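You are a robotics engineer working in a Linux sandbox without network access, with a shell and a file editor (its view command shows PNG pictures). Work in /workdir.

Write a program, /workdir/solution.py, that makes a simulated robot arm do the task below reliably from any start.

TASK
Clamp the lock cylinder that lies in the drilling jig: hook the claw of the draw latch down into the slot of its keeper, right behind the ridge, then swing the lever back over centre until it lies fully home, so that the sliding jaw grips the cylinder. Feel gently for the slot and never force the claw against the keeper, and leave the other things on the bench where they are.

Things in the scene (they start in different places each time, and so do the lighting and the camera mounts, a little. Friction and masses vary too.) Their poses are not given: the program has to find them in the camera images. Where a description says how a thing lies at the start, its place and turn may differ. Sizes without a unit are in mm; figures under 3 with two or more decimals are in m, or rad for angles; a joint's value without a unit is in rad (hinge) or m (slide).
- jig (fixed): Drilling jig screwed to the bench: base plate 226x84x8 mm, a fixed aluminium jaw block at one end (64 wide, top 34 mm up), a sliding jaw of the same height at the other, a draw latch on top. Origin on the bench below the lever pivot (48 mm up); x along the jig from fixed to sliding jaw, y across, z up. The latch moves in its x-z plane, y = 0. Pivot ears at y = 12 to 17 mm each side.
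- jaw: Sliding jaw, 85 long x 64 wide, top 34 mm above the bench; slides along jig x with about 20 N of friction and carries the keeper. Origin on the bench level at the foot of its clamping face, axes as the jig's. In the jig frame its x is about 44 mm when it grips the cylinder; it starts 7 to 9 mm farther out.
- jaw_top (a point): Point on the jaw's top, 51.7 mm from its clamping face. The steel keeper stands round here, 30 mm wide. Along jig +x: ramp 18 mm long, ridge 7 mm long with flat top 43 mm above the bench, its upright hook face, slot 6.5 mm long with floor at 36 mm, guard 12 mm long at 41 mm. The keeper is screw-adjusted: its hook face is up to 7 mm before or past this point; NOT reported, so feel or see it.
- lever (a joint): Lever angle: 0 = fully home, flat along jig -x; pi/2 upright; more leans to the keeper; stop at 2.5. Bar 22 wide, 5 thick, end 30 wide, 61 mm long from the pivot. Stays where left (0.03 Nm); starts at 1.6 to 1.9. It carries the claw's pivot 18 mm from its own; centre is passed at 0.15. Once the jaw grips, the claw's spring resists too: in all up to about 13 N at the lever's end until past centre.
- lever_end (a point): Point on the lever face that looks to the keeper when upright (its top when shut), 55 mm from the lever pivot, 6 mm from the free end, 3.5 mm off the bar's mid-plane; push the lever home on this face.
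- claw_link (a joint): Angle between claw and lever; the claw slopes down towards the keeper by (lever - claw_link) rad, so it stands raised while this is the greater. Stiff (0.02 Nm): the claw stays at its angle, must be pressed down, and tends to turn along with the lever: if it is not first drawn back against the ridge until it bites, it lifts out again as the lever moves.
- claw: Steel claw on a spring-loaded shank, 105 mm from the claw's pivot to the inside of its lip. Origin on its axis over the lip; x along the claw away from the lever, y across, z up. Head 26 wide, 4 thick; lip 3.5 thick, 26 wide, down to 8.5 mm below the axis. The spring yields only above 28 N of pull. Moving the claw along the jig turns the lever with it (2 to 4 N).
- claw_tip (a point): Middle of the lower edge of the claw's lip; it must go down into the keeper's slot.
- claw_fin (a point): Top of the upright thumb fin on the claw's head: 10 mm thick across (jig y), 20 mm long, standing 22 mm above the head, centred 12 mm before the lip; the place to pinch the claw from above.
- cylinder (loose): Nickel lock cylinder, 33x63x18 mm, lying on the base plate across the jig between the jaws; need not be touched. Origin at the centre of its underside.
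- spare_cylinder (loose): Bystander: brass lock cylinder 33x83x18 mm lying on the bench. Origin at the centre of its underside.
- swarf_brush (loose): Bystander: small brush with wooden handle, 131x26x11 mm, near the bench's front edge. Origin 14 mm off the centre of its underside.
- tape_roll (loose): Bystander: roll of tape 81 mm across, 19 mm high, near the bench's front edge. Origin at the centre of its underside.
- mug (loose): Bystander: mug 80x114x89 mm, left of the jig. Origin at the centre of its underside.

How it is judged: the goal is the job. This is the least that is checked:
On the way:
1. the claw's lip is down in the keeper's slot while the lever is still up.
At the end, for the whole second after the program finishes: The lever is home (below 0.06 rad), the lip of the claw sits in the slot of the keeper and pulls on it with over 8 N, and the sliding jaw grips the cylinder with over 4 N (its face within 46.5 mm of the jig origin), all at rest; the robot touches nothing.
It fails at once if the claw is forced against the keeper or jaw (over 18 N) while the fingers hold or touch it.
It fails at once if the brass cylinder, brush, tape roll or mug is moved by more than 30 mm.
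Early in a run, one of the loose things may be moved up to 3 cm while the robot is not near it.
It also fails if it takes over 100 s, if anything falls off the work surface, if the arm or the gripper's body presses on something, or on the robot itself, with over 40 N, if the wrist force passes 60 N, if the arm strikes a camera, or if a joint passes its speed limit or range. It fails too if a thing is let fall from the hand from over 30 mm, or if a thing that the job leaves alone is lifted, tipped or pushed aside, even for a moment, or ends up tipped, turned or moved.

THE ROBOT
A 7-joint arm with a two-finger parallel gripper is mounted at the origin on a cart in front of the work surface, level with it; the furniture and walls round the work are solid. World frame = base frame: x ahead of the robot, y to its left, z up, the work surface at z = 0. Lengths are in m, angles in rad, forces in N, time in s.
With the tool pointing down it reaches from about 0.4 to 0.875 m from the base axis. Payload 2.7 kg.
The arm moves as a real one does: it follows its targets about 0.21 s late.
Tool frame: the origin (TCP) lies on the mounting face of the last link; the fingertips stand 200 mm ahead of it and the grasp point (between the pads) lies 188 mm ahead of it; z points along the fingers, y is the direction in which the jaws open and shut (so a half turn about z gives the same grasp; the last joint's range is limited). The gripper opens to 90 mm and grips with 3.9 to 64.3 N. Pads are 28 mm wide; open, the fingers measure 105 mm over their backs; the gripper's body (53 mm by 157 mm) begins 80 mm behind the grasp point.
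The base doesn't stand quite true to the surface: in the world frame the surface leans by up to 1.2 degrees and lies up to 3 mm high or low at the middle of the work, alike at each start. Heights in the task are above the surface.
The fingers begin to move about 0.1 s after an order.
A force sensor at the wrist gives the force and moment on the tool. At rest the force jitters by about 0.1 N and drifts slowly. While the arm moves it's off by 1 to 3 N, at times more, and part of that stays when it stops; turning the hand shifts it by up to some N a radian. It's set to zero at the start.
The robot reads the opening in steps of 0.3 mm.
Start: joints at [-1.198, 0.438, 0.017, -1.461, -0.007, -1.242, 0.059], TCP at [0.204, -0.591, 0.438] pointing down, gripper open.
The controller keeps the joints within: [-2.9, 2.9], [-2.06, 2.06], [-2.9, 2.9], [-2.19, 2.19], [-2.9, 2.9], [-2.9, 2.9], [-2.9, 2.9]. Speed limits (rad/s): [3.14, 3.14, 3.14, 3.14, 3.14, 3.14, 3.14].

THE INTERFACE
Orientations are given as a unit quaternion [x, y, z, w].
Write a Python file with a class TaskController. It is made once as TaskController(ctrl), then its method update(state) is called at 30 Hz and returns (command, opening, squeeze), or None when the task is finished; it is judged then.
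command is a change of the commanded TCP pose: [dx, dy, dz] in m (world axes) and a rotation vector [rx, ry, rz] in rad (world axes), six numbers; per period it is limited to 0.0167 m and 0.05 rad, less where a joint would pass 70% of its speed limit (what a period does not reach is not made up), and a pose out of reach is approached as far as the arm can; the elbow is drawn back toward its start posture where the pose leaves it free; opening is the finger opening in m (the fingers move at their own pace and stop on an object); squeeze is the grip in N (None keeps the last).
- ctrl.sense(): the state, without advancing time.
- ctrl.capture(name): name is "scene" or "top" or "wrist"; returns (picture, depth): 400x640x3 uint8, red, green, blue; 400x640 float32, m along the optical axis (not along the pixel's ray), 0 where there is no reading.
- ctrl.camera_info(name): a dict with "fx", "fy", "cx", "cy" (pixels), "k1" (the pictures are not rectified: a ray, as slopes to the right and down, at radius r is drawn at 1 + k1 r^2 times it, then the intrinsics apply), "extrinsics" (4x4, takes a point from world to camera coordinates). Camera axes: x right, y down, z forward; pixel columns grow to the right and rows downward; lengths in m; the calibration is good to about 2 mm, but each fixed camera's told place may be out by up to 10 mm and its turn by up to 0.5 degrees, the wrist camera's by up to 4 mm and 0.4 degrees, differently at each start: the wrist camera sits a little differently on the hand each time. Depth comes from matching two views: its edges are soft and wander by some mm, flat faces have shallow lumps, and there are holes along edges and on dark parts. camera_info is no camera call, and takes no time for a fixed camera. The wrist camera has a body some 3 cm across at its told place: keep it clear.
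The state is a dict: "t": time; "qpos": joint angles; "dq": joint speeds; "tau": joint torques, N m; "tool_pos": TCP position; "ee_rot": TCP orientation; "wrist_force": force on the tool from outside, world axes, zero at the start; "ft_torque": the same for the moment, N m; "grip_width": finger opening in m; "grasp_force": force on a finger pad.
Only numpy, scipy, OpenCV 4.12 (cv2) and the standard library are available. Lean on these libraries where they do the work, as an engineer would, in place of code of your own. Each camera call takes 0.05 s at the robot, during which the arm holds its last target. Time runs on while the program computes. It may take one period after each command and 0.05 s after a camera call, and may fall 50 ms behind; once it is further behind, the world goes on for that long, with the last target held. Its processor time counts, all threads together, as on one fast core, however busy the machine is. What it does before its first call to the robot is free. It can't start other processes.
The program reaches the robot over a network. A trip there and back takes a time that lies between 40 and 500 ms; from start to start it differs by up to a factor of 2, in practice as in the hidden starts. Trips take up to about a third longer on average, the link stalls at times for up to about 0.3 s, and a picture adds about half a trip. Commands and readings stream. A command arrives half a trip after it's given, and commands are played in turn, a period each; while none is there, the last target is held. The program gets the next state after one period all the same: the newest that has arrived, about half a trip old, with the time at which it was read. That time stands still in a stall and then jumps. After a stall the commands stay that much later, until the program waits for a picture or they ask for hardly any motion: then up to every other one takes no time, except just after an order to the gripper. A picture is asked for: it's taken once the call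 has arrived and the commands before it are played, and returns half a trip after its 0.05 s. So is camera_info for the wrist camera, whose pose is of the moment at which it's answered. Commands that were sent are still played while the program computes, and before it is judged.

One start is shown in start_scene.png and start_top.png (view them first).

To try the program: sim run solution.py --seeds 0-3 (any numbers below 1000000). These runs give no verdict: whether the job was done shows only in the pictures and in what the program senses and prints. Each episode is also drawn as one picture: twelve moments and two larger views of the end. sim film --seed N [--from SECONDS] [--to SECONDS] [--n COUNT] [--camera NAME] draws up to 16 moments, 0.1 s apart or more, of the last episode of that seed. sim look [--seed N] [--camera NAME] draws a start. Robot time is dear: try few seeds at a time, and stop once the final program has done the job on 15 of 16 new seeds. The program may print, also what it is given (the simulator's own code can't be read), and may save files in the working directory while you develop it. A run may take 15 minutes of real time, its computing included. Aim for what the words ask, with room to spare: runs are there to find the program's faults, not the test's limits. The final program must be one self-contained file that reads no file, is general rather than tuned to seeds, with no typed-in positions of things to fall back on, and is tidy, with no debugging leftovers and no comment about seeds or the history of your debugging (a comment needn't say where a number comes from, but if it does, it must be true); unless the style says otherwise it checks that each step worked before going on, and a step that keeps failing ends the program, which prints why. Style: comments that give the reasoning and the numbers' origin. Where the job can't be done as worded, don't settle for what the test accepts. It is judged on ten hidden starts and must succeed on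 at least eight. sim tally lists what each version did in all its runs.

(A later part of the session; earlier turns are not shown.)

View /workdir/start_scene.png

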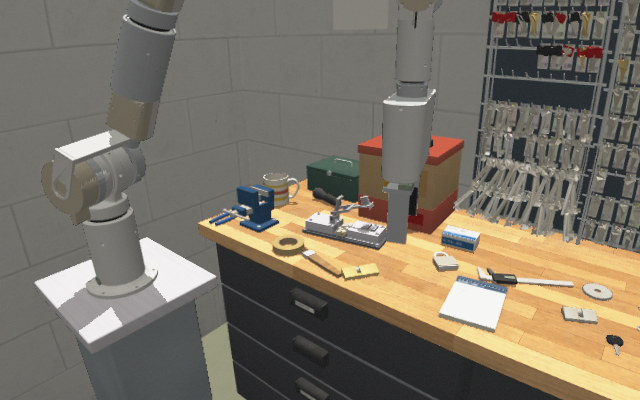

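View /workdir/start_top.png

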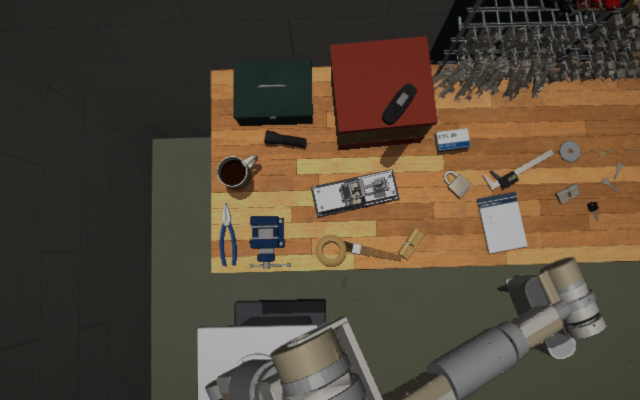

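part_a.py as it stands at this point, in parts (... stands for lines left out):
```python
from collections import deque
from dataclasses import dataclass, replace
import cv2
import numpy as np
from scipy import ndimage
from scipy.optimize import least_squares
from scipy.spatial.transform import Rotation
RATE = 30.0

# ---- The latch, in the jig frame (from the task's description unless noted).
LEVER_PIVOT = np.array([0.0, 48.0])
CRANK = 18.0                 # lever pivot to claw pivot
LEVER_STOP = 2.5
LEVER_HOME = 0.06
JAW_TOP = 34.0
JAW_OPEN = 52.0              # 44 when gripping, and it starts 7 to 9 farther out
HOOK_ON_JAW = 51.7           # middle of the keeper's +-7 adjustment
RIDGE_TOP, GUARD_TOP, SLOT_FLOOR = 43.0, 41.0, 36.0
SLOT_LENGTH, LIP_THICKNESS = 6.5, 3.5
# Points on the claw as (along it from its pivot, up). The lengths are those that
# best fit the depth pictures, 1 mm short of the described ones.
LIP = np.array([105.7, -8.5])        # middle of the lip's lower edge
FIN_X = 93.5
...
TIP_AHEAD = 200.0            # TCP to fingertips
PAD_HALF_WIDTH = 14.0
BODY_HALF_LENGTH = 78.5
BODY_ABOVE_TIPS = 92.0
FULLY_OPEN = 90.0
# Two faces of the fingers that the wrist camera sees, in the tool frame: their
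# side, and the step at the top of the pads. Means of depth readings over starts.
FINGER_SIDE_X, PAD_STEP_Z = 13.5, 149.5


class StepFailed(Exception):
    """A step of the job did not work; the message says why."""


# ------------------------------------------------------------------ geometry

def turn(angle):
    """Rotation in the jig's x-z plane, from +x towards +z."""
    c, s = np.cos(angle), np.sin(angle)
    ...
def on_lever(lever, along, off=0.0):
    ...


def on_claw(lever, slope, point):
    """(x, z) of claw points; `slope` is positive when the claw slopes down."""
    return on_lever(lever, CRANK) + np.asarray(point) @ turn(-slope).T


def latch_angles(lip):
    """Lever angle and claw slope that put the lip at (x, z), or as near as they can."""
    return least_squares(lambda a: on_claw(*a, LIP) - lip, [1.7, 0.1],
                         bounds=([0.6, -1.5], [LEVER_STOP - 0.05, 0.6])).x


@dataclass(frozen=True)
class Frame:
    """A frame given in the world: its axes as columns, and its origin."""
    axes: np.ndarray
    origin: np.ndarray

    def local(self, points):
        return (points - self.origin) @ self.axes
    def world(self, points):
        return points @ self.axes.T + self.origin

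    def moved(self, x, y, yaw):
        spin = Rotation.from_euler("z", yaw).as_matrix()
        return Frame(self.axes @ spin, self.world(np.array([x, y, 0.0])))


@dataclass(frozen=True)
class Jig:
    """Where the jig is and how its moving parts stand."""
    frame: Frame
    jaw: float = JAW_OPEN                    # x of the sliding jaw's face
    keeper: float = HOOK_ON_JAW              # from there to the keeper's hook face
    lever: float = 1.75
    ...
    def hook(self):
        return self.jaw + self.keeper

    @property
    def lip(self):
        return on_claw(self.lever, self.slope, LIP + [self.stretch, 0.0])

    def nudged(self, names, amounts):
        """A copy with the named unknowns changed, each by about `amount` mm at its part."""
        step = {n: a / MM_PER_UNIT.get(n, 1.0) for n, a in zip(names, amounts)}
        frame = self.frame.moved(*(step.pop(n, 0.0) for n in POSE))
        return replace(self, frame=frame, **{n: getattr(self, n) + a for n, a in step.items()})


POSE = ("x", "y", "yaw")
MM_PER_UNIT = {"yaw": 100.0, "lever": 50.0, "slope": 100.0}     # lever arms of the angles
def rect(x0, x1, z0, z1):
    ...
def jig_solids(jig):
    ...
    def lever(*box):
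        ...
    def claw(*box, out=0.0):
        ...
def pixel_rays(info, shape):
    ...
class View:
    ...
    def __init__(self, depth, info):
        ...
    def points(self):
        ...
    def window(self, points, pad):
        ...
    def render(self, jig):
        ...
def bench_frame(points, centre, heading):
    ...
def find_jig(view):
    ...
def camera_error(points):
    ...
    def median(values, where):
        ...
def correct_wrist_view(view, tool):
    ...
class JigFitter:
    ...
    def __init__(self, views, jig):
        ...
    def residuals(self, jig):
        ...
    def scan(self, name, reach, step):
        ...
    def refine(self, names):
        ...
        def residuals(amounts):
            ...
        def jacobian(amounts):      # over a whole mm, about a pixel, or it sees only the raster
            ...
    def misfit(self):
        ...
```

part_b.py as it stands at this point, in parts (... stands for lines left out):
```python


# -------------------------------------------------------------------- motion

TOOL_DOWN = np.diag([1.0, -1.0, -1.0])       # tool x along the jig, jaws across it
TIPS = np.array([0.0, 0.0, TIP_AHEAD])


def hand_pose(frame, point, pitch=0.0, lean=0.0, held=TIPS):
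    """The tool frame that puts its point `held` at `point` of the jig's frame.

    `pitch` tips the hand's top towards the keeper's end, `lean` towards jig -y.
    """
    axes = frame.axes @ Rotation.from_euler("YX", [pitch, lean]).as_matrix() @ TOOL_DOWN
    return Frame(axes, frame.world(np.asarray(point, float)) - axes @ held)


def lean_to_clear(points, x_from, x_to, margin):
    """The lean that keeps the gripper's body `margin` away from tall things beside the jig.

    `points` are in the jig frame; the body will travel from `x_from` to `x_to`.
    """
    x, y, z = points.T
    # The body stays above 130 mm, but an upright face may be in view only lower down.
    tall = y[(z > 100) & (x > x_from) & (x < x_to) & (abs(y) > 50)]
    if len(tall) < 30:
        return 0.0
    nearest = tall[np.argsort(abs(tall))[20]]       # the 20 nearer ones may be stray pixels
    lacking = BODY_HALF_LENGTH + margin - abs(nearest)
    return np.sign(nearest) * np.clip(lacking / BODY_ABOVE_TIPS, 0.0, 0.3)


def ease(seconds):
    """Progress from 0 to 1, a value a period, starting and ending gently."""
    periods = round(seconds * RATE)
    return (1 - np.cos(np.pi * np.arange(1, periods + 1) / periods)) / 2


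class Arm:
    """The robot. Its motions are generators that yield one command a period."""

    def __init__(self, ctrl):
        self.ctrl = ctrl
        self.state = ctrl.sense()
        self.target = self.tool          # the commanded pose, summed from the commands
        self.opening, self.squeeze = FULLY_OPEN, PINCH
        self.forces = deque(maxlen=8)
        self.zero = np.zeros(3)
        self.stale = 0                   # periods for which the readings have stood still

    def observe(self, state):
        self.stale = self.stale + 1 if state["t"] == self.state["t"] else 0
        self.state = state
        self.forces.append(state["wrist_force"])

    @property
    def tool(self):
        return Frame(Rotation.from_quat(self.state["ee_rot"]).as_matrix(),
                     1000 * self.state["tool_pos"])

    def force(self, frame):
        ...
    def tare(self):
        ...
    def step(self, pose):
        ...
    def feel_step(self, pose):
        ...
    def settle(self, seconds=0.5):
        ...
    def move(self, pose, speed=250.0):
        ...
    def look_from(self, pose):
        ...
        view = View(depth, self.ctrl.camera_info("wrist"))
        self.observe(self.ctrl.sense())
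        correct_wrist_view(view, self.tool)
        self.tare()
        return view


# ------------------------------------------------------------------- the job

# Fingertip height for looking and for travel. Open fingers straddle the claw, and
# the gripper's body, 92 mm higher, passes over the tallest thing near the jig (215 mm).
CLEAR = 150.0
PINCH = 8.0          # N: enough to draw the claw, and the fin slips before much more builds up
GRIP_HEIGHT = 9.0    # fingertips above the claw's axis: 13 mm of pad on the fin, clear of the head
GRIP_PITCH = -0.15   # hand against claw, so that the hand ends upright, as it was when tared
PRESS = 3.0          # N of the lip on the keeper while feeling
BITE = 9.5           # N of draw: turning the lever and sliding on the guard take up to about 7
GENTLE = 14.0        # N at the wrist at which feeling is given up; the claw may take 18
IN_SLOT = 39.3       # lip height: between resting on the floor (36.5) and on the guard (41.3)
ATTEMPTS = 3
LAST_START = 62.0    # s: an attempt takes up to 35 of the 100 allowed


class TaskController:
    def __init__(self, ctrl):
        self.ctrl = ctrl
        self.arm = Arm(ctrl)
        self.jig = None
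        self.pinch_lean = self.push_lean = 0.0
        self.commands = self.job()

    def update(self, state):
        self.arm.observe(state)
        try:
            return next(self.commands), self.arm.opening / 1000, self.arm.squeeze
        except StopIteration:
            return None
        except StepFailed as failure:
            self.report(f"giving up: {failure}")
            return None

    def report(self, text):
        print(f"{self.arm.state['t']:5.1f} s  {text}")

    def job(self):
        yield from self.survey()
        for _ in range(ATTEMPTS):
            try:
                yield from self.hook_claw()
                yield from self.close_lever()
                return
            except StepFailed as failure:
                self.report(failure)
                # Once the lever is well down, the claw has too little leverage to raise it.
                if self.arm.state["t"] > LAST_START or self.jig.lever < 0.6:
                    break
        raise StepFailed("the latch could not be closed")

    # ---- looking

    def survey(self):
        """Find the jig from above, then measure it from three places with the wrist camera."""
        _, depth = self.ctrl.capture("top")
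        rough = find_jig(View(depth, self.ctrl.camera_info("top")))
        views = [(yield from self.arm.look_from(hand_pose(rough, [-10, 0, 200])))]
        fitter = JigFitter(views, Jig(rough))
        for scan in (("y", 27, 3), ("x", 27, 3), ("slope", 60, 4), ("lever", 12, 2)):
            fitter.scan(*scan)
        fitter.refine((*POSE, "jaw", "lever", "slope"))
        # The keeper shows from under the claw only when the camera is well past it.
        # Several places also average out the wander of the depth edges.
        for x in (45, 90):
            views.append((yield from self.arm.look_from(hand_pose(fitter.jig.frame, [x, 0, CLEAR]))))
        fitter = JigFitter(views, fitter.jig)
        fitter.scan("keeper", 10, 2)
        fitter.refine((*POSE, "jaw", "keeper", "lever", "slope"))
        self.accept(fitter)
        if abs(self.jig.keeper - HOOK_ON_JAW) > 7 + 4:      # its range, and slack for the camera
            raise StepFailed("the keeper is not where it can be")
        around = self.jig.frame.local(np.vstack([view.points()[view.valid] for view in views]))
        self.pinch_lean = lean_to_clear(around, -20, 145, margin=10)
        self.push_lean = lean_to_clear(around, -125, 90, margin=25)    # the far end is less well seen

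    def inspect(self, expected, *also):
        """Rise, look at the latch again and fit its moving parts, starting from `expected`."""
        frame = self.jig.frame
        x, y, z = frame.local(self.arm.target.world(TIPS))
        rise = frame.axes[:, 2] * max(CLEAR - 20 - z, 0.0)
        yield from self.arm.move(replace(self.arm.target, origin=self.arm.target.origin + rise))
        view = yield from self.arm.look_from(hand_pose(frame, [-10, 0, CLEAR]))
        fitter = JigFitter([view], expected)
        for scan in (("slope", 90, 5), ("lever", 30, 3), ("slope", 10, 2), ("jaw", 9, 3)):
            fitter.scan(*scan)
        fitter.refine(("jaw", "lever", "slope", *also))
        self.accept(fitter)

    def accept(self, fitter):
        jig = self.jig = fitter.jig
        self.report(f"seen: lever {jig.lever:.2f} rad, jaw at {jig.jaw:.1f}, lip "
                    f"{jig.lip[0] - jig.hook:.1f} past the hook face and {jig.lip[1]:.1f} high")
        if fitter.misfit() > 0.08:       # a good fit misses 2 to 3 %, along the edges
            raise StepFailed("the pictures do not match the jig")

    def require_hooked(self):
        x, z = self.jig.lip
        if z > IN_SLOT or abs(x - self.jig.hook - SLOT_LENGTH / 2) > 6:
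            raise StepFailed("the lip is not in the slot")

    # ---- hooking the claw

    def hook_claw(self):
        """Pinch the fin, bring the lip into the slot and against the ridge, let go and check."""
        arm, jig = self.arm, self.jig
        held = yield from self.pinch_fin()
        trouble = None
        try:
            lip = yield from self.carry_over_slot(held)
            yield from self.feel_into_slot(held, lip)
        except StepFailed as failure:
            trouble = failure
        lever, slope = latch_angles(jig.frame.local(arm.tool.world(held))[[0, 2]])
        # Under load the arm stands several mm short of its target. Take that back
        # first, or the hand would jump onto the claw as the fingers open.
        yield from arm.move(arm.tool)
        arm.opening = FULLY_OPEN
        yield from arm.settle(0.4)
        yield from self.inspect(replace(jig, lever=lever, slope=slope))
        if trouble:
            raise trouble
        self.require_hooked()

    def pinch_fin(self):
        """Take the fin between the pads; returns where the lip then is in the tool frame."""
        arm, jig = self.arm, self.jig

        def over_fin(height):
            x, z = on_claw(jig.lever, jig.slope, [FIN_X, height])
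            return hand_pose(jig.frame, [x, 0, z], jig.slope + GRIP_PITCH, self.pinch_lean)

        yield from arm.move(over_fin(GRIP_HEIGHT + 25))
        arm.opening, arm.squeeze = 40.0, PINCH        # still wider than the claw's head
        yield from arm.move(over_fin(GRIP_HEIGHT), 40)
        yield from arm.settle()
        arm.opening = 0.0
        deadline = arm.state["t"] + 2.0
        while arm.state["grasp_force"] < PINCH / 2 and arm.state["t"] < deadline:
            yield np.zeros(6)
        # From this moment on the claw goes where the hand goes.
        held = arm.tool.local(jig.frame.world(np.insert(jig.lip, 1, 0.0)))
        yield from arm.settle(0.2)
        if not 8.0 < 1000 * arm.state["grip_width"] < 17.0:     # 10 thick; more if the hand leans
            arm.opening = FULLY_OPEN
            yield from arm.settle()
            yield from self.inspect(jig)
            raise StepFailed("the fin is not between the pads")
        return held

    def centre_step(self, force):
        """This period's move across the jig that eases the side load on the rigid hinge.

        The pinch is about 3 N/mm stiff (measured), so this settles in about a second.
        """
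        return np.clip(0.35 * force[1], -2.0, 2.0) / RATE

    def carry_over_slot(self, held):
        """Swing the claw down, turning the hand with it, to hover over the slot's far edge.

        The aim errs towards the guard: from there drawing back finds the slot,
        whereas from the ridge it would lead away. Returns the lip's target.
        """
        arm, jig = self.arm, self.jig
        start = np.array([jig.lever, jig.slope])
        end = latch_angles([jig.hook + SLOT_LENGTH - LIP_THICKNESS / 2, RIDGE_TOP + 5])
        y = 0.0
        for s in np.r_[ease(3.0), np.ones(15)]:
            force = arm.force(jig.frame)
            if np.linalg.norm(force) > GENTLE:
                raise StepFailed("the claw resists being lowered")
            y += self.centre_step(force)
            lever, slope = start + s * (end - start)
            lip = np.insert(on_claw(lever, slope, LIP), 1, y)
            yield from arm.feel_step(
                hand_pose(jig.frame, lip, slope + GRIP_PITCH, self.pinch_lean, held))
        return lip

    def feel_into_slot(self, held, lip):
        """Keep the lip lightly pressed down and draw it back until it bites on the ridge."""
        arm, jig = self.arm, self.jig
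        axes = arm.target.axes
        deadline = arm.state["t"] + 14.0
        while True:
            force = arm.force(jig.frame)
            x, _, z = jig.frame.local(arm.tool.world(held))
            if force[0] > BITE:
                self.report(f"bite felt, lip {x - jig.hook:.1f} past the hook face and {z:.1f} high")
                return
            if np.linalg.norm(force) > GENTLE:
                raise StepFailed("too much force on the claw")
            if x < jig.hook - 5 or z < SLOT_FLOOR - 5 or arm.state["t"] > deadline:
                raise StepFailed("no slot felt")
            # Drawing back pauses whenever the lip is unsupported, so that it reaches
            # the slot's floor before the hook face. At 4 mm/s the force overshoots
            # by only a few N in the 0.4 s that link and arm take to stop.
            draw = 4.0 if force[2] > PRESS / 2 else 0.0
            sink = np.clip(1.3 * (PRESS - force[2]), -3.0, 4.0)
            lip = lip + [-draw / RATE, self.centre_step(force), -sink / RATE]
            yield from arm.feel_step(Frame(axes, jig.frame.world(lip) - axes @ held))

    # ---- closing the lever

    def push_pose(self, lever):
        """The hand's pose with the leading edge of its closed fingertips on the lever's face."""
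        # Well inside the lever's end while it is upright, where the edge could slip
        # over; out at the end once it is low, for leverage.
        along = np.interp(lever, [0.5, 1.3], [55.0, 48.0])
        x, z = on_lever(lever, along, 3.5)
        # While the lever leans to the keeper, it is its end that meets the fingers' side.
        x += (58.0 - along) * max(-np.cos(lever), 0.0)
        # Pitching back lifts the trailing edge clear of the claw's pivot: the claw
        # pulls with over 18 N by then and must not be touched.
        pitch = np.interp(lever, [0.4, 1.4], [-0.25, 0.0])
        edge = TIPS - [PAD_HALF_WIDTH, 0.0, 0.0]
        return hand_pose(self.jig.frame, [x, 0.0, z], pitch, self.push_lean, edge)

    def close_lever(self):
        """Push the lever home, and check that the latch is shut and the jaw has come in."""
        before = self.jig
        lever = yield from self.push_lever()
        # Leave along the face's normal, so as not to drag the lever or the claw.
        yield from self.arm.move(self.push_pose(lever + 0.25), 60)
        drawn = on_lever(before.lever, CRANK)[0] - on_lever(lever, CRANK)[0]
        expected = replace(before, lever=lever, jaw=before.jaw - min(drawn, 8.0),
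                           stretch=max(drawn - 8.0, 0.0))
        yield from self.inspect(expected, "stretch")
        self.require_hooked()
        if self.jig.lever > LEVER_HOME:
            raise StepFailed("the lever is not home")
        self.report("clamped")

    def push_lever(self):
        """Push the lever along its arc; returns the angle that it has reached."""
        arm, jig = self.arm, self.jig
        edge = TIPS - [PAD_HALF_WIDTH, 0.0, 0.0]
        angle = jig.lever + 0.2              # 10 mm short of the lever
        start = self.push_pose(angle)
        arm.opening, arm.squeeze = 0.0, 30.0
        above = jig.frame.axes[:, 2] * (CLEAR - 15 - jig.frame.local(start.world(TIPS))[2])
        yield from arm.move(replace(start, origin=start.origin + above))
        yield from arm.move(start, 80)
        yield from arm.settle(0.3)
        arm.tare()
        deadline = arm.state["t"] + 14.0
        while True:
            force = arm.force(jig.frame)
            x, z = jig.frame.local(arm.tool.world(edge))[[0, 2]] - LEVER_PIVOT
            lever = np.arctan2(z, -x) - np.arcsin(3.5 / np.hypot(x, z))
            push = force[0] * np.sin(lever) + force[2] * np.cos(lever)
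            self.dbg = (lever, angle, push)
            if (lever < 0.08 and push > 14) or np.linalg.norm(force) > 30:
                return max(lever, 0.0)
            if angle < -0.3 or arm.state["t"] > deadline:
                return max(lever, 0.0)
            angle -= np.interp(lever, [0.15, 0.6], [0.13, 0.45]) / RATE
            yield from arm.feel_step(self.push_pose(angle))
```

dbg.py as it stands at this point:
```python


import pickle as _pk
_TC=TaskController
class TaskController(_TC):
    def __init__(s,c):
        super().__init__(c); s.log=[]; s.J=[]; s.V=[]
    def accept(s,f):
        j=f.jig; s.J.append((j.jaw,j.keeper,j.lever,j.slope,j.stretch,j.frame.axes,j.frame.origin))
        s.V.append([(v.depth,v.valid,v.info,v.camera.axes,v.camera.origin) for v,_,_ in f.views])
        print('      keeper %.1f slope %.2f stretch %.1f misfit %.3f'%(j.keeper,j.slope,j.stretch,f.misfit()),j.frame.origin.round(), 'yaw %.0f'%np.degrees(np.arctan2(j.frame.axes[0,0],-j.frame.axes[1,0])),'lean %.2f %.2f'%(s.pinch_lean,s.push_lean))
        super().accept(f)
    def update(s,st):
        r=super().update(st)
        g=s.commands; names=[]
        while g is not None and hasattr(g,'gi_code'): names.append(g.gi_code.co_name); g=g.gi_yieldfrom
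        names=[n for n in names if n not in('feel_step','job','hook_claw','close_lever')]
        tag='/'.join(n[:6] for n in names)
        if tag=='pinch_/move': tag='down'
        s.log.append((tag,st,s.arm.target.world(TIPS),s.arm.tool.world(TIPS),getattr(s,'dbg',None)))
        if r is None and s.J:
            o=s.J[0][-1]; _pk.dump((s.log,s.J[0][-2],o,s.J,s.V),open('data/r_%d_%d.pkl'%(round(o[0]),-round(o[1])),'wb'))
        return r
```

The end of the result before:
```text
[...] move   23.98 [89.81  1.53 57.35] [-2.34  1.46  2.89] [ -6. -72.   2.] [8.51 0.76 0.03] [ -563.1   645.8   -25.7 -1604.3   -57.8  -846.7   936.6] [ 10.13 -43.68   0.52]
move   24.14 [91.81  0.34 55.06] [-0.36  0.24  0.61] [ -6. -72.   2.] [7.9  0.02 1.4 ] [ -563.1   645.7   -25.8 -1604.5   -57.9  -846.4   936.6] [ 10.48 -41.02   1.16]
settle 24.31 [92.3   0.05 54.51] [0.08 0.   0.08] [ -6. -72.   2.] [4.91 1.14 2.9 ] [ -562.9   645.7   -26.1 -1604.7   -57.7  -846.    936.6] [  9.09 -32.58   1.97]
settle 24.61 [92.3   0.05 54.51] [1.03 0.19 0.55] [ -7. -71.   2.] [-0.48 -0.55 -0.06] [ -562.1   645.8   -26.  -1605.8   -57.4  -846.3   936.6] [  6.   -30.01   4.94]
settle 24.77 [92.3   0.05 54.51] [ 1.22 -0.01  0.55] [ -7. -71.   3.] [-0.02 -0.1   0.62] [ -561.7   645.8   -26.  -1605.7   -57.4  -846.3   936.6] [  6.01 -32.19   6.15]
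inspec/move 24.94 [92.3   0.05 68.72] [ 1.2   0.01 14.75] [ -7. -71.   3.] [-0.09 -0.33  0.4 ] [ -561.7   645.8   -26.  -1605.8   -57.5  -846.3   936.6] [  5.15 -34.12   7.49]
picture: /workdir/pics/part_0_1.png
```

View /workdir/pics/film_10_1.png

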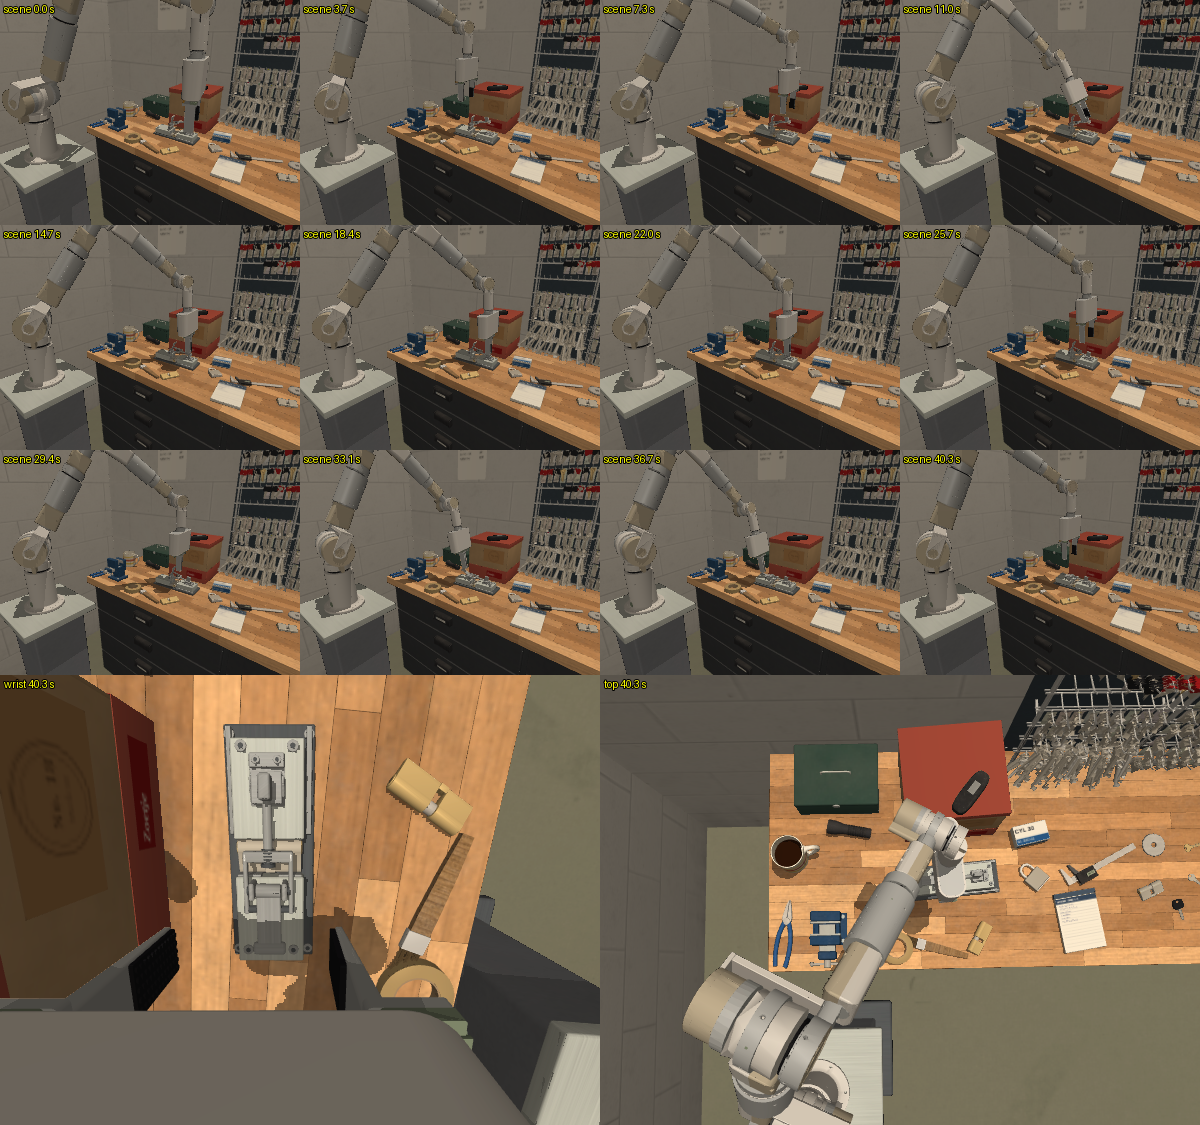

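```bash
cd /workdir; python3 - <<'E'
a=open('part_a.py').read()
i=a.index('def latch_angles'); j=a.index('@dataclass(frozen=True)\nclass Frame')
a=a[:i]+'''def latch_angles(x, z):
    """Lever angle and claw slope that put the lip at (x, z), or as near as the stop allows."""
    dx, dz = np.array([x, z]) - LEVER_PIVOT
    span = np.hypot(dx, dz)
    # Law of cosines in the triangle of lever pivot, claw pivot and lip.
    corner = np.arccos(np.clip((span ** 2 + CRANK ** 2 - LIP @ LIP) / (2 * CRANK * span), -1, 1))
    lever = min(np.pi - np.arctan2(dz, dx) - corner, LEVER_STOP - 0.05)
    dx, dz = np.array([x, z]) - on_lever(lever, CRANK)
    return lever, np.arctan2(LIP[1], LIP[0]) - np.arctan2(dz, dx)


'''+a[j:]
open('part_a.py','w').write(a)
b=open('part_b.py').read()
i=b.index('# ------------------------------------------------------------------- the job')
b=b[:i]+'''# ------------------------------------------------------------------- the job

class HeldClaw:
    """The claw with its fin between the pads: moves the lip and feels with it.

    The hand turns with the claw, so the lip keeps its place in the tool frame.
    Under more than about 5 N the arm's joints stick and it stops up to 6 mm short
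    of its target (measured), so the lip is moved sideways only in the air, and
    all decisions rest on the measured pose.
    """

    def __init__(self, arm, jig, lean):
        self.arm, self.frame, self.lean = arm, jig.frame, lean
        self.goal = np.insert(jig.lip, 1, 0.0)       # where the lip is sent, jig frame
        self.held = arm.tool.local(self.frame.world(self.goal))

    @property
    def lip(self):
        return self.frame.local(self.arm.tool.world(self.held))

    @property
    def force(self):
        return self.arm.force(self.frame)

    def step(self, x, z):
        """Send the lip to (x, z) for one period."""
        force = self.force
        if np.linalg.norm(force) > GENTLE:
            raise StepFailed("too much force on the claw")
        # The hinge is rigid across the jig, so the hand gives way there. The pinch
        # is about 3 N/mm stiff (measured): this gain eases the load in about a second.
        y = self.goal[1] + np.clip(0.35 * force[1], -2.0, 2.0) / RATE
        lever, slope = latch_angles(x, z)
        self.goal = np.insert(on_claw(lever, slope, LIP), 1, y)
        yield from self.arm.feel_step(
            hand_pose(self.frame, self.goal, slope + GRIP_PITCH, self.lean, self.held))

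    def carry(self, x, z, seconds):
        """Move the lip through the air, turning lever and claw evenly, and let the arm catch up."""
        start, end = np.array(latch_angles(*self.goal[[0, 2]])), np.array(latch_angles(x, z))
        for s in np.r_[ease(seconds), np.ones(12)]:
            yield from self.step(*on_claw(*(start + s * (end - start)), LIP))

    def touch_down(self, lowest):
        """Lower the lip until it meets something; returns where it is then.

        At 2.5 mm/s the force ends near 6 N in the 0.4 s that link and arm take to stop.
        """
        x, free = self.goal[0], self.force[2]
        while self.force[2] < free + TOUCH:
            if self.lip[2] < lowest or self.goal[2] < lowest - 8:
                raise StepFailed("nothing felt under the lip")
            yield from self.step(x, self.goal[2] - 2.5 / RATE)
        return self.lip

    def find_slot(self, hook):
        """Tap along the keeper until the lip goes down into the slot.

        The camera gives the lip's place only to about 2 mm, and the slot leaves it
        +-1.5 mm. So the first tap is on the ridge, which cannot be missed. Against
        its height each further tap tells ridge (0), guard (-2) and slot (-7) apart.
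        """
        yield from self.carry(hook - 3.5, RIDGE_TOP + 5, 3.0)
        ridge = (yield from self.touch_down(RIDGE_TOP - 5))[2]
        aim = hook + SLOT_LENGTH / 2
        for _ in range(TAPS):
            yield from self.carry(self.goal[0], ridge + 5, 0.4)      # enough to unstick the joints
            yield from self.carry(aim, ridge + 2.5, 0.8)
            x, _, z = yield from self.touch_down(ridge - 10)
            self.arm.report(f"tap {x - hook:.1f} past the hook face, {ridge - z:.1f} below the ridge ({ridge:.1f})")
            if ridge - z > 3.5:
                return
            # Steps shorter than the 3 mm of play cannot skip the slot.
            aim = x + (2.2 if ridge - z < 1.3 else -2.2)
        raise StepFailed("no slot felt")

    def draw_to_ridge(self):
        """Keep the lip lightly on the slot's floor and draw it back until it bites."""
        start, deadline = self.lip[0], self.arm.state["t"] + 8.0
        # The play is 3 mm: if the hand has gone twice that, the lip has bitten and
        # the fin is slipping in the pads.
        while self.force[0] < BITE and self.lip[0] > start - 6.0:
            if self.arm.state["t"] > deadline:
                raise StepFailed("no bite felt")
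            # With its shoulder stuck the arm presses down as it draws back, so it
            # draws only while the pressure is light.
            press = self.force[2]
            draw = 4.0 if PRESS / 3 < press < 2 * PRESS else 0.0
            rise = np.clip(1.5 * (press - PRESS), -3.0, 6.0)
            yield from self.step(self.goal[0] - draw / RATE, self.goal[2] + rise / RATE)
        self.arm.report(f"drawn back {start - self.lip[0]:.1f} mm, with {self.force[0]:.1f} N")


class TaskController:
    def __init__(self, ctrl):
        self.ctrl = ctrl
        self.arm = Arm(ctrl)
        self.jig = None
        self.pinch_lean = self.push_lean = 0.0
        self.commands = self.job()

    def update(self, state):
        self.arm.observe(state)
        try:
            return next(self.commands), self.arm.opening / 1000, self.arm.squeeze
        except StopIteration:
            return None
        except StepFailed as failure:
            self.arm.report(f"giving up: {failure}")
            return None

    def job(self):
        yield from self.survey()
        hooked = False
        for _ in range(ATTEMPTS):
            try:
                if not hooked:
                    yield from self.hook_claw()
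                    hooked = True
                yield from self.close_lever()
                self.arm.report("clamped")
                return
            except StepFailed as failure:
                self.arm.report(failure)
                hooked = hooked and self.jig.lip_in_slot
                # Once the lever is well down, the claw has too little leverage to raise it.
                if not hooked and (self.jig.lever < 0.6 or self.arm.state["t"] > LAST_START):
                    break
        raise StepFailed("the latch could not be closed")

    # ---- looking

    def survey(self):
        """Find the jig from above, then measure it from three places with the wrist camera."""
        _, depth = self.ctrl.capture("top")
        rough = find_jig(View(depth, self.ctrl.camera_info("top")))
        views = [(yield from self.arm.look_from(hand_pose(rough, [-10, 0, 200])))]
        fitter = JigFitter(views, Jig(rough))
        for scan in (("y", 27, 3), ("x", 27, 3), ("slope", 60, 4), ("lever", 12, 2)):
            fitter.scan(*scan)
        fitter.refine((*POSE, "jaw", "lever", "slope"))
        # The keeper shows from under the claw only when the camera is well past it.
        # Several places also average out the wander of the depth edges.
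        for x in (45, 90):
            pose = hand_pose(fitter.jig.frame, [x, 0, CLEAR])
            views.append((yield from self.arm.look_from(pose)))
        fitter = JigFitter(views, fitter.jig)
        fitter.scan("keeper", 10, 2)
        fitter.refine((*POSE, "jaw", "keeper", "lever", "slope"))
        self.accept(fitter)
        if abs(self.jig.keeper - HOOK_ON_JAW) > 7 + 4:      # its range, and slack for the camera
            raise StepFailed("the keeper is not where it can be")
        around = self.jig.frame.local(np.vstack([view.points()[view.valid] for view in views]))
        self.pinch_lean = lean_to_clear(around, -20, 145, margin=10)
        # More margin at the lever's end, where the wrist camera has seen less.
        self.push_lean = lean_to_clear(around, -125, 90, margin=25)

    def inspect(self, expected, *also):
        """Rise, look again, and fit lever, claw and `also`, starting from `expected`."""
        arm, frame = self.arm, self.jig.frame
        yield from arm.move(raised_to(arm.target, frame, CLEAR - 20))
        view = yield from arm.look_from(hand_pose(frame, [-10, 0, CLEAR]))
        fitter = JigFitter([view], expected)
        for scan in (("slope", 90, 5), ("lever", 30, 3), ("slope", 10, 2)):
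            fitter.scan(*scan)
        fitter.refine(("lever", "slope", *also))
        self.accept(fitter)

    def accept(self, fitter):
        if fitter.misfit() > 0.08:       # a good fit misses 2 to 3 %, along the edges
            raise StepFailed("the pictures do not match the jig")
        jig = self.jig = fitter.jig
        self.arm.report(f"seen: lever {jig.lever:.2f} rad, jaw at {jig.jaw:.1f}, lip "
                        f"{jig.lip[0] - jig.hook:.1f} past the hook face and {jig.lip[1]:.1f} high")

    # ---- hooking the claw

    def hook_claw(self):
        """Pinch the fin, bring the lip into the slot and against the ridge, let go and check."""
        claw = yield from self.pinch_fin()
        try:
            if not 8.0 < 1000 * self.arm.state["grip_width"] < 17.0:    # 10, more with a lean
                raise StepFailed("the fin is not between the pads")
            yield from claw.find_slot(self.jig.hook)
            yield from claw.draw_to_ridge()
        except StepFailed:
            yield from self.let_go(claw)
            raise
        yield from self.let_go(claw)
        if not self.jig.lip_in_slot:
            raise StepFailed("the lip is not in the slot")

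    def pinch_fin(self):
        arm, jig = self.arm, self.jig

        def over_fin(height):
            x, z = on_claw(jig.lever, jig.slope, [FIN_X, height])
            return hand_pose(jig.frame, [x, 0, z], jig.slope + GRIP_PITCH, self.pinch_lean)

        yield from arm.move(over_fin(GRIP_HEIGHT + 25))
        arm.opening, arm.squeeze = 40.0, PINCH        # still wider than the claw's head
        yield from arm.move(over_fin(GRIP_HEIGHT), 40)
        yield from arm.settle()
        arm.opening = 0.0
        deadline = arm.state["t"] + 2.0
        while arm.state["grasp_force"] < PINCH / 2 and arm.state["t"] < deadline:
            yield np.zeros(6)
        claw = HeldClaw(arm, jig, self.pinch_lean)    # from now on it goes where the hand goes
        yield from arm.settle(0.2)
        return claw

    def let_go(self, claw):
        arm = self.arm
        lever, slope = latch_angles(*claw.lip[[0, 2]])
        # Under load the arm stands short of its target. Take that back first,
        # or the hand would jump onto the claw as the fingers open.
        yield from arm.move(arm.tool)
        arm.opening = FULLY_OPEN
        yield from arm.settle(0.4)
        yield from self.inspect(replace(self.jig, lever=lever, slope=slope))

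    # ---- closing the lever

    def close_lever(self):
        """Push the lever home, and check that the latch is shut and the jaw has come in."""
        before = self.jig
        lever = yield from self.push_lever()
        # Back off along the arc, so as not to drag the lever or touch the claw.
        yield from self.arm.move(self.push_pose(lever + 0.2), 60)
        # The crank's stroke first takes up the jaw's gap and then stretches the spring.
        stroke = on_lever(before.lever, CRANK)[0] - on_lever(lever, CRANK)[0]
        slide = np.clip(before.jaw - JAW_SHUT, 0.0, stroke)
        expected = replace(before, lever=lever, jaw=before.jaw - slide,
                           stretch=before.stretch + stroke - slide)
        yield from self.inspect(expected, "jaw", "stretch")
        if not self.jig.lip_in_slot:
            self.jig = replace(self.jig, stretch=0.0)
            raise StepFailed("the claw has come out of the slot")
        if self.jig.lever > LEVER_HOME:
            raise StepFailed("the lever is not home")
        if self.jig.jaw > (JAW_OPEN + JAW_SHUT) / 2 + 1:
            raise StepFailed("the jaw has not come in")

    def push_pose(self, lever):
        """The hand's pose with the leading edge of its closed fingertips on the lever's face."""
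        # Well inside the lever's end while it is upright, where the edge could slip
        # over; out at the end once it is low, for leverage.
        along = np.interp(lever, [0.5, 1.3], [55.0, 48.0])
        x, z = on_lever(lever, along, LEVER_FACE)
        # While the lever leans to the keeper, it is its end that meets the fingers' side.
        x += (58.0 - along) * max(-np.cos(lever), 0.0)
        # Pitching back lifts the trailing edge clear of the claw's pivot: the claw
        # pulls with over 18 N by then and must not be touched.
        pitch = np.interp(lever, [0.4, 1.4], [-0.25, 0.0])
        return hand_pose(self.jig.frame, [x, 0.0, z], pitch, self.push_lean, LEADING_EDGE)

    def push_lever(self):
        """Push the lever along its arc until it is felt to stop; returns the angle reached."""
        arm, jig = self.arm, self.jig
        angle = jig.lever + 0.2              # 10 mm short of the lever
        arm.opening, arm.squeeze = 0.0, 30.0
        yield from arm.move(raised_to(self.push_pose(angle), jig.frame, CLEAR - 15))
        yield from arm.move(self.push_pose(angle), 80)
        yield from arm.settle(0.3)
        arm.tare()
        slack = 0
        while True:
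            force = arm.force(jig.frame)
            x, z = jig.frame.local(arm.tool.world(LEADING_EDGE))[[0, 2]] - LEVER_PIVOT
            lever = np.arctan2(z, -x) - np.arcsin(LEVER_FACE / np.hypot(x, z))
            push = force[0] * np.sin(lever) + force[2] * np.cos(lever)
            # Past centre (0.15) the lever hardly resists, so 8 N there is its stop.
            home = lever < 0.12 and push > 8.0
            # The lever takes 13 N at most: far more, or a far lagging arm, is a jam.
            jammed = np.linalg.norm(force) > 30.0 or angle < min(lever - 0.6, 0) or angle < -0.3
            # Drawing the jaw takes 5 N or more here. Without that the claw is out, and
            # the push must end while the lever is still up enough to hook it again.
            slack = slack + 1 if 0.8 < lever < jig.lever - 0.3 and push < 2.0 else 0
            if home or jammed or slack > 6:
                return max(lever, 0.0)
            angle -= np.interp(lever, [0.1, 0.55], [0.09, 0.45]) / RATE      # 5 to 22 mm/s
            yield from arm.feel_step(self.push_pose(angle))
'''
b=b.replace('''TIPS = np.array([0.0, 0.0, TIP_AHEAD])
''','''TIPS = np.array([0.0, 0.0, TIP_AHEAD])
LEADING_EDGE = TIPS - [PAD_HALF_WIDTH, 0.0, 0.0]     # of the fingertips, going towards jig -x
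''')
b=b.replace('''def lean_to_clear''','''def raised_to(pose, frame, height):
    """`pose` lifted straight up until its fingertips are at least `height` over the bench."""
    rise = max(height - frame.local(pose.world(TIPS))[2], 0.0)
    return Frame(pose.axes, pose.origin + rise * frame.axes[:, 2])


def lean_to_clear''')
b=b.replace('''    @property
    def tool(self):''','''    def report(self, text):
        print(f"{self.state['t']:5.1f} s  {text}")

    @property
    def tool(self):''')
open('part_b.py','w').write(b)
a=open('part_a.py').read()
a=a.replace('''JAW_OPEN = 52.0              # 44 when gripping, and it starts 7 to 9 farther out
''','''LEVER_FACE = 3.5             # the pushed face, off the bar's mid-plane
JAW_SHUT, JAW_OPEN = 44.0, 52.0      # x of the sliding jaw's face: gripping, and at the start
''')
a=a.replace('''

class StepFailed''','''
# ---- How the job is done.
# Fingertip height for looking and for travel. Open fingers straddle the claw, and
# the gripper's body, 92 mm higher, passes over the box behind the jig (215 mm, measured).
CLEAR = 150.0
PINCH = 10.0         # N: the fin then slips at about 12 N (measured), a last guard for the claw
GRIP_HEIGHT = 9.0    # fingertips above the claw's axis: 13 mm of pad on the fin, clear of the head
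GRIP_PITCH = -0.15   # hand against claw, so that the hand ends upright, as it was when tared
TOUCH = 2.2          # N: a tap; lowering the claw freely changes the force by about 1 N
PRESS = 3.0          # N of the lip on the slot's floor while it is drawn back
BITE = 8.5           # N of draw: the lever takes up to 4 and the floor's friction about 2
GENTLE = 14.0        # N at the wrist at which feeling is given up; the claw may take 18
TAPS = 4
ATTEMPTS = 3
LAST_START = 55.0    # s: hooking and closing take up to 45 of the 100 allowed


class StepFailed''')
a=a.replace('''    def nudged(''','''    @property
    def lip_in_slot(self):
        """Lower than it could rest on guard or ridge, and at the slot."""
        x, z = self.lip
        return z < GUARD_TOP - 1.7 and abs(x - self.hook - SLOT_LENGTH / 2) < 6

    def nudged(''')
open('part_a.py','w').write(a)
E
sed -i "s/'hook_claw','close_lever')/'hook_claw','close_lever','step','find_slot')/" dbg.py
cat part_a.py part_b.py dbg.py > e.py; sim run e.py --seeds 2-5; ls -t data/r_*; python3 pl.py $(ls -t data/r_*|head -1)
```

View /workdir/a.png

```text
seed 2: ran (69.93 s, 3.14 s of it while the program computed)
  peaks (forces smoothed over 0.04 s; joint_speed as a share of its limit): {'wrist_N': 14.13, 'joint_speed': 0.38}
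  printed:
          keeper 55.7 slope -0.46 stretch 0.0 misfit 0.051 [ 472. -335.    2.] yaw 7 lean 0.00 0.00
      7.2 s  seen: lever 1.77 rad, jaw at 53.7, lip -7.5 past the hook face and 105.3 high
     23.9 s  tap 3.6 past the hook face, 7.1 below the ridge (45.3)
          keeper 55.7 slope 0.16 stretch 0.0 misfit 0.025 [ 472. -335.    2.] yaw 7 lean 0.00 0.00
     28.1 s  seen: lever 2.18 rad, jaw at 53.7, lip 4.0 past the hook face and 37.8 high
     28.1 s  too much force on the claw
          keeper 55.7 slope 0.08 stretch 0.0 misfit 0.028 [ 472. -335.    2.] yaw 7 lean 0.00 0.00
     41.0 s  seen: lever 1.74 rad, jaw at 53.7, lip -1.8 past the hook face and 48.9 high
     41.0 s  too much force on the claw
     53.1 s  tap 5.9 past the hook face, -2.8 below the ridge (45.0)
     57.8 s  tap 10.3 past the hook face, 2.1 below the ridge (45.0)
     62.6 s  tap 8.5 past the hook face, 2.5 below the ridge (45.0)
     65.1 s  tap 7.8 past the hook face, -3.6 below the ridge (45.0)
          keeper 55.7 slope 0.04 stretch 0.0 misfit 0.048 [ 472. -335.    2.] yaw 7 lean 0.00 0.00
     68.2 s  seen: lever 2.23 rad, jaw at 53.7, lip 6.9 past the hook face and 49.3 high
     68.2 s  no slot felt
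     68.2 s  giving up: the latch could not be closed
seed 3: ran (42.09 s, 2.58 s of it while the program computed)
  peaks (forces smoothed over 0.04 s; joint_speed as a share of its limit): {'wrist_N': 13.99, 'joint_speed': 0.35}
  printed:
          keeper 50.1 slope -0.18 stretch 0.0 misfit 0.037 [ 462. -246.    1.] yaw 3 lean 0.00 0.00
      7.0 s  seen: lever 1.82 rad, jaw at 54.5, lip 5.3 past the hook face and 76.5 high
     22.8 s  tap 3.7 past the hook face, 6.8 below the ridge (44.8)
     26.5 s  drawn back 2.2 mm, with 8.8 N
          keeper 50.1 slope 0.18 stretch 0.0 misfit 0.017 [ 462. -246.    1.] yaw 3 lean 0.00 0.00
     29.4 s  seen: lever 1.83 rad, jaw at 54.5, lip 2.5 past the hook face and 38.6 high
          keeper 50.1 slope 0.01 stretch 10.0 misfit 0.029 [ 462. -246.    1.] yaw 3 lean 0.00 0.00
     40.3 s  seen: lever -0.02 rad, jaw at 45.9, lip 1.6 past the hook face and 38.4 high
     40.3 s  clamped
seed 4: ran (59.08 s, 2.42 s of it while the program computed)
  peaks (forces smoothed over 0.04 s; joint_speed as a share of its limit): {'wrist_N': 16.32, 'joint_speed': 0.39}
  printed:
          keeper 53.6 slope -0.30 stretch 0.0 misfit 0.049 [ 507. -245.    1.] yaw 18 lean 0.00 0.00
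      7.5 s  seen: lever 1.80 rad, jaw at 54.0, lip -0.2 past the hook face and 88.9 high
     21.9 s  tap 3.6 past the hook face, 2.9 below the ridge (44.7)
     28.4 s  tap 1.8 past the hook face, 6.7 below the ridge (44.7)
          keeper 53.6 slope 0.17 stretch 0.0 misfit 0.024 [ 507. -245.    1.] yaw 18 lean 0.17 0.19
     35.1 s  seen: lever 1.96 rad, jaw at 54.0, lip 2.0 past the hook face and 38.6 high
     35.1 s  too much force on the claw
     49.1 s  tap 4.7 past the hook face, 1.4 below the ridge (45.5)
     54.0 s  tap 4.5 past the hook face, 1.4 below the ridge (45.5)
          keeper 53.6 slope 0.09 stretch 0.0 misfit 0.023 [ 507. -245.    1.] yaw 18 lean 0.17 0.19
     57.3 s  seen: lever 2.23 rad, jaw at 54.0, lip 7.9 past the hook face and 44.5 high
     57.3 s  too much force on the claw
     57.3 s  giving up: the latch could not be closed
seed 5: ran (43.69 s, 2.48 s of it while the program computed)
  peaks (forces smoothed over 0.04 s; joint_speed as a share of its limit): {'wrist_N': 15.59, 'joint_speed': 0.36}
  printed:
          keeper 50.6 slope -0.32 stretch 0.0 misfit 0.047 [ 505. -168.    1.] yaw -0 lean 0.00 0.00
      7.5 s  seen: lever 1.68 rad, jaw at 54.5, lip -0.1 past the hook face and 91.2 high
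     23.6 s  tap 3.7 past the hook face, 6.7 below the ridge (45.2)
     27.8 s  drawn back 2.6 mm, with 8.6 N
          keeper 50.6 slope 0.19 stretch 0.0 misfit 0.028 [ 505. -168.    2.] yaw -0 lean 0.00 0.00
     30.7 s  seen: lever 1.80 rad, jaw at 54.5, lip 1.2 past the hook face and 37.3 high
          keeper 50.6 slope 0.01 stretch 9.5 misfit 0.028 [ 505. -168.    1.] yaw -0 lean 0.00 0.00
     41.8 s  seen: lever -0.05 rad, jaw at 45.9, lip 0.6 past the hook face and 37.3 high
     41.8 s  clamped
seed 2 drawn, picture: /workdir/pics/film_14_2.png
seed 3 drawn, picture: /workdir/pics/film_14_3.png
seed 4 drawn, picture: /workdir/pics/film_14_4.png
seed 5 drawn, picture: /workdir/pics/film_14_5.png
4 run
data/r_472_335.pkl
data/r_507_245.pkl
data/r_505_168.pkl
data/r_462_246.pkl
data/r_510_310.pkl
```

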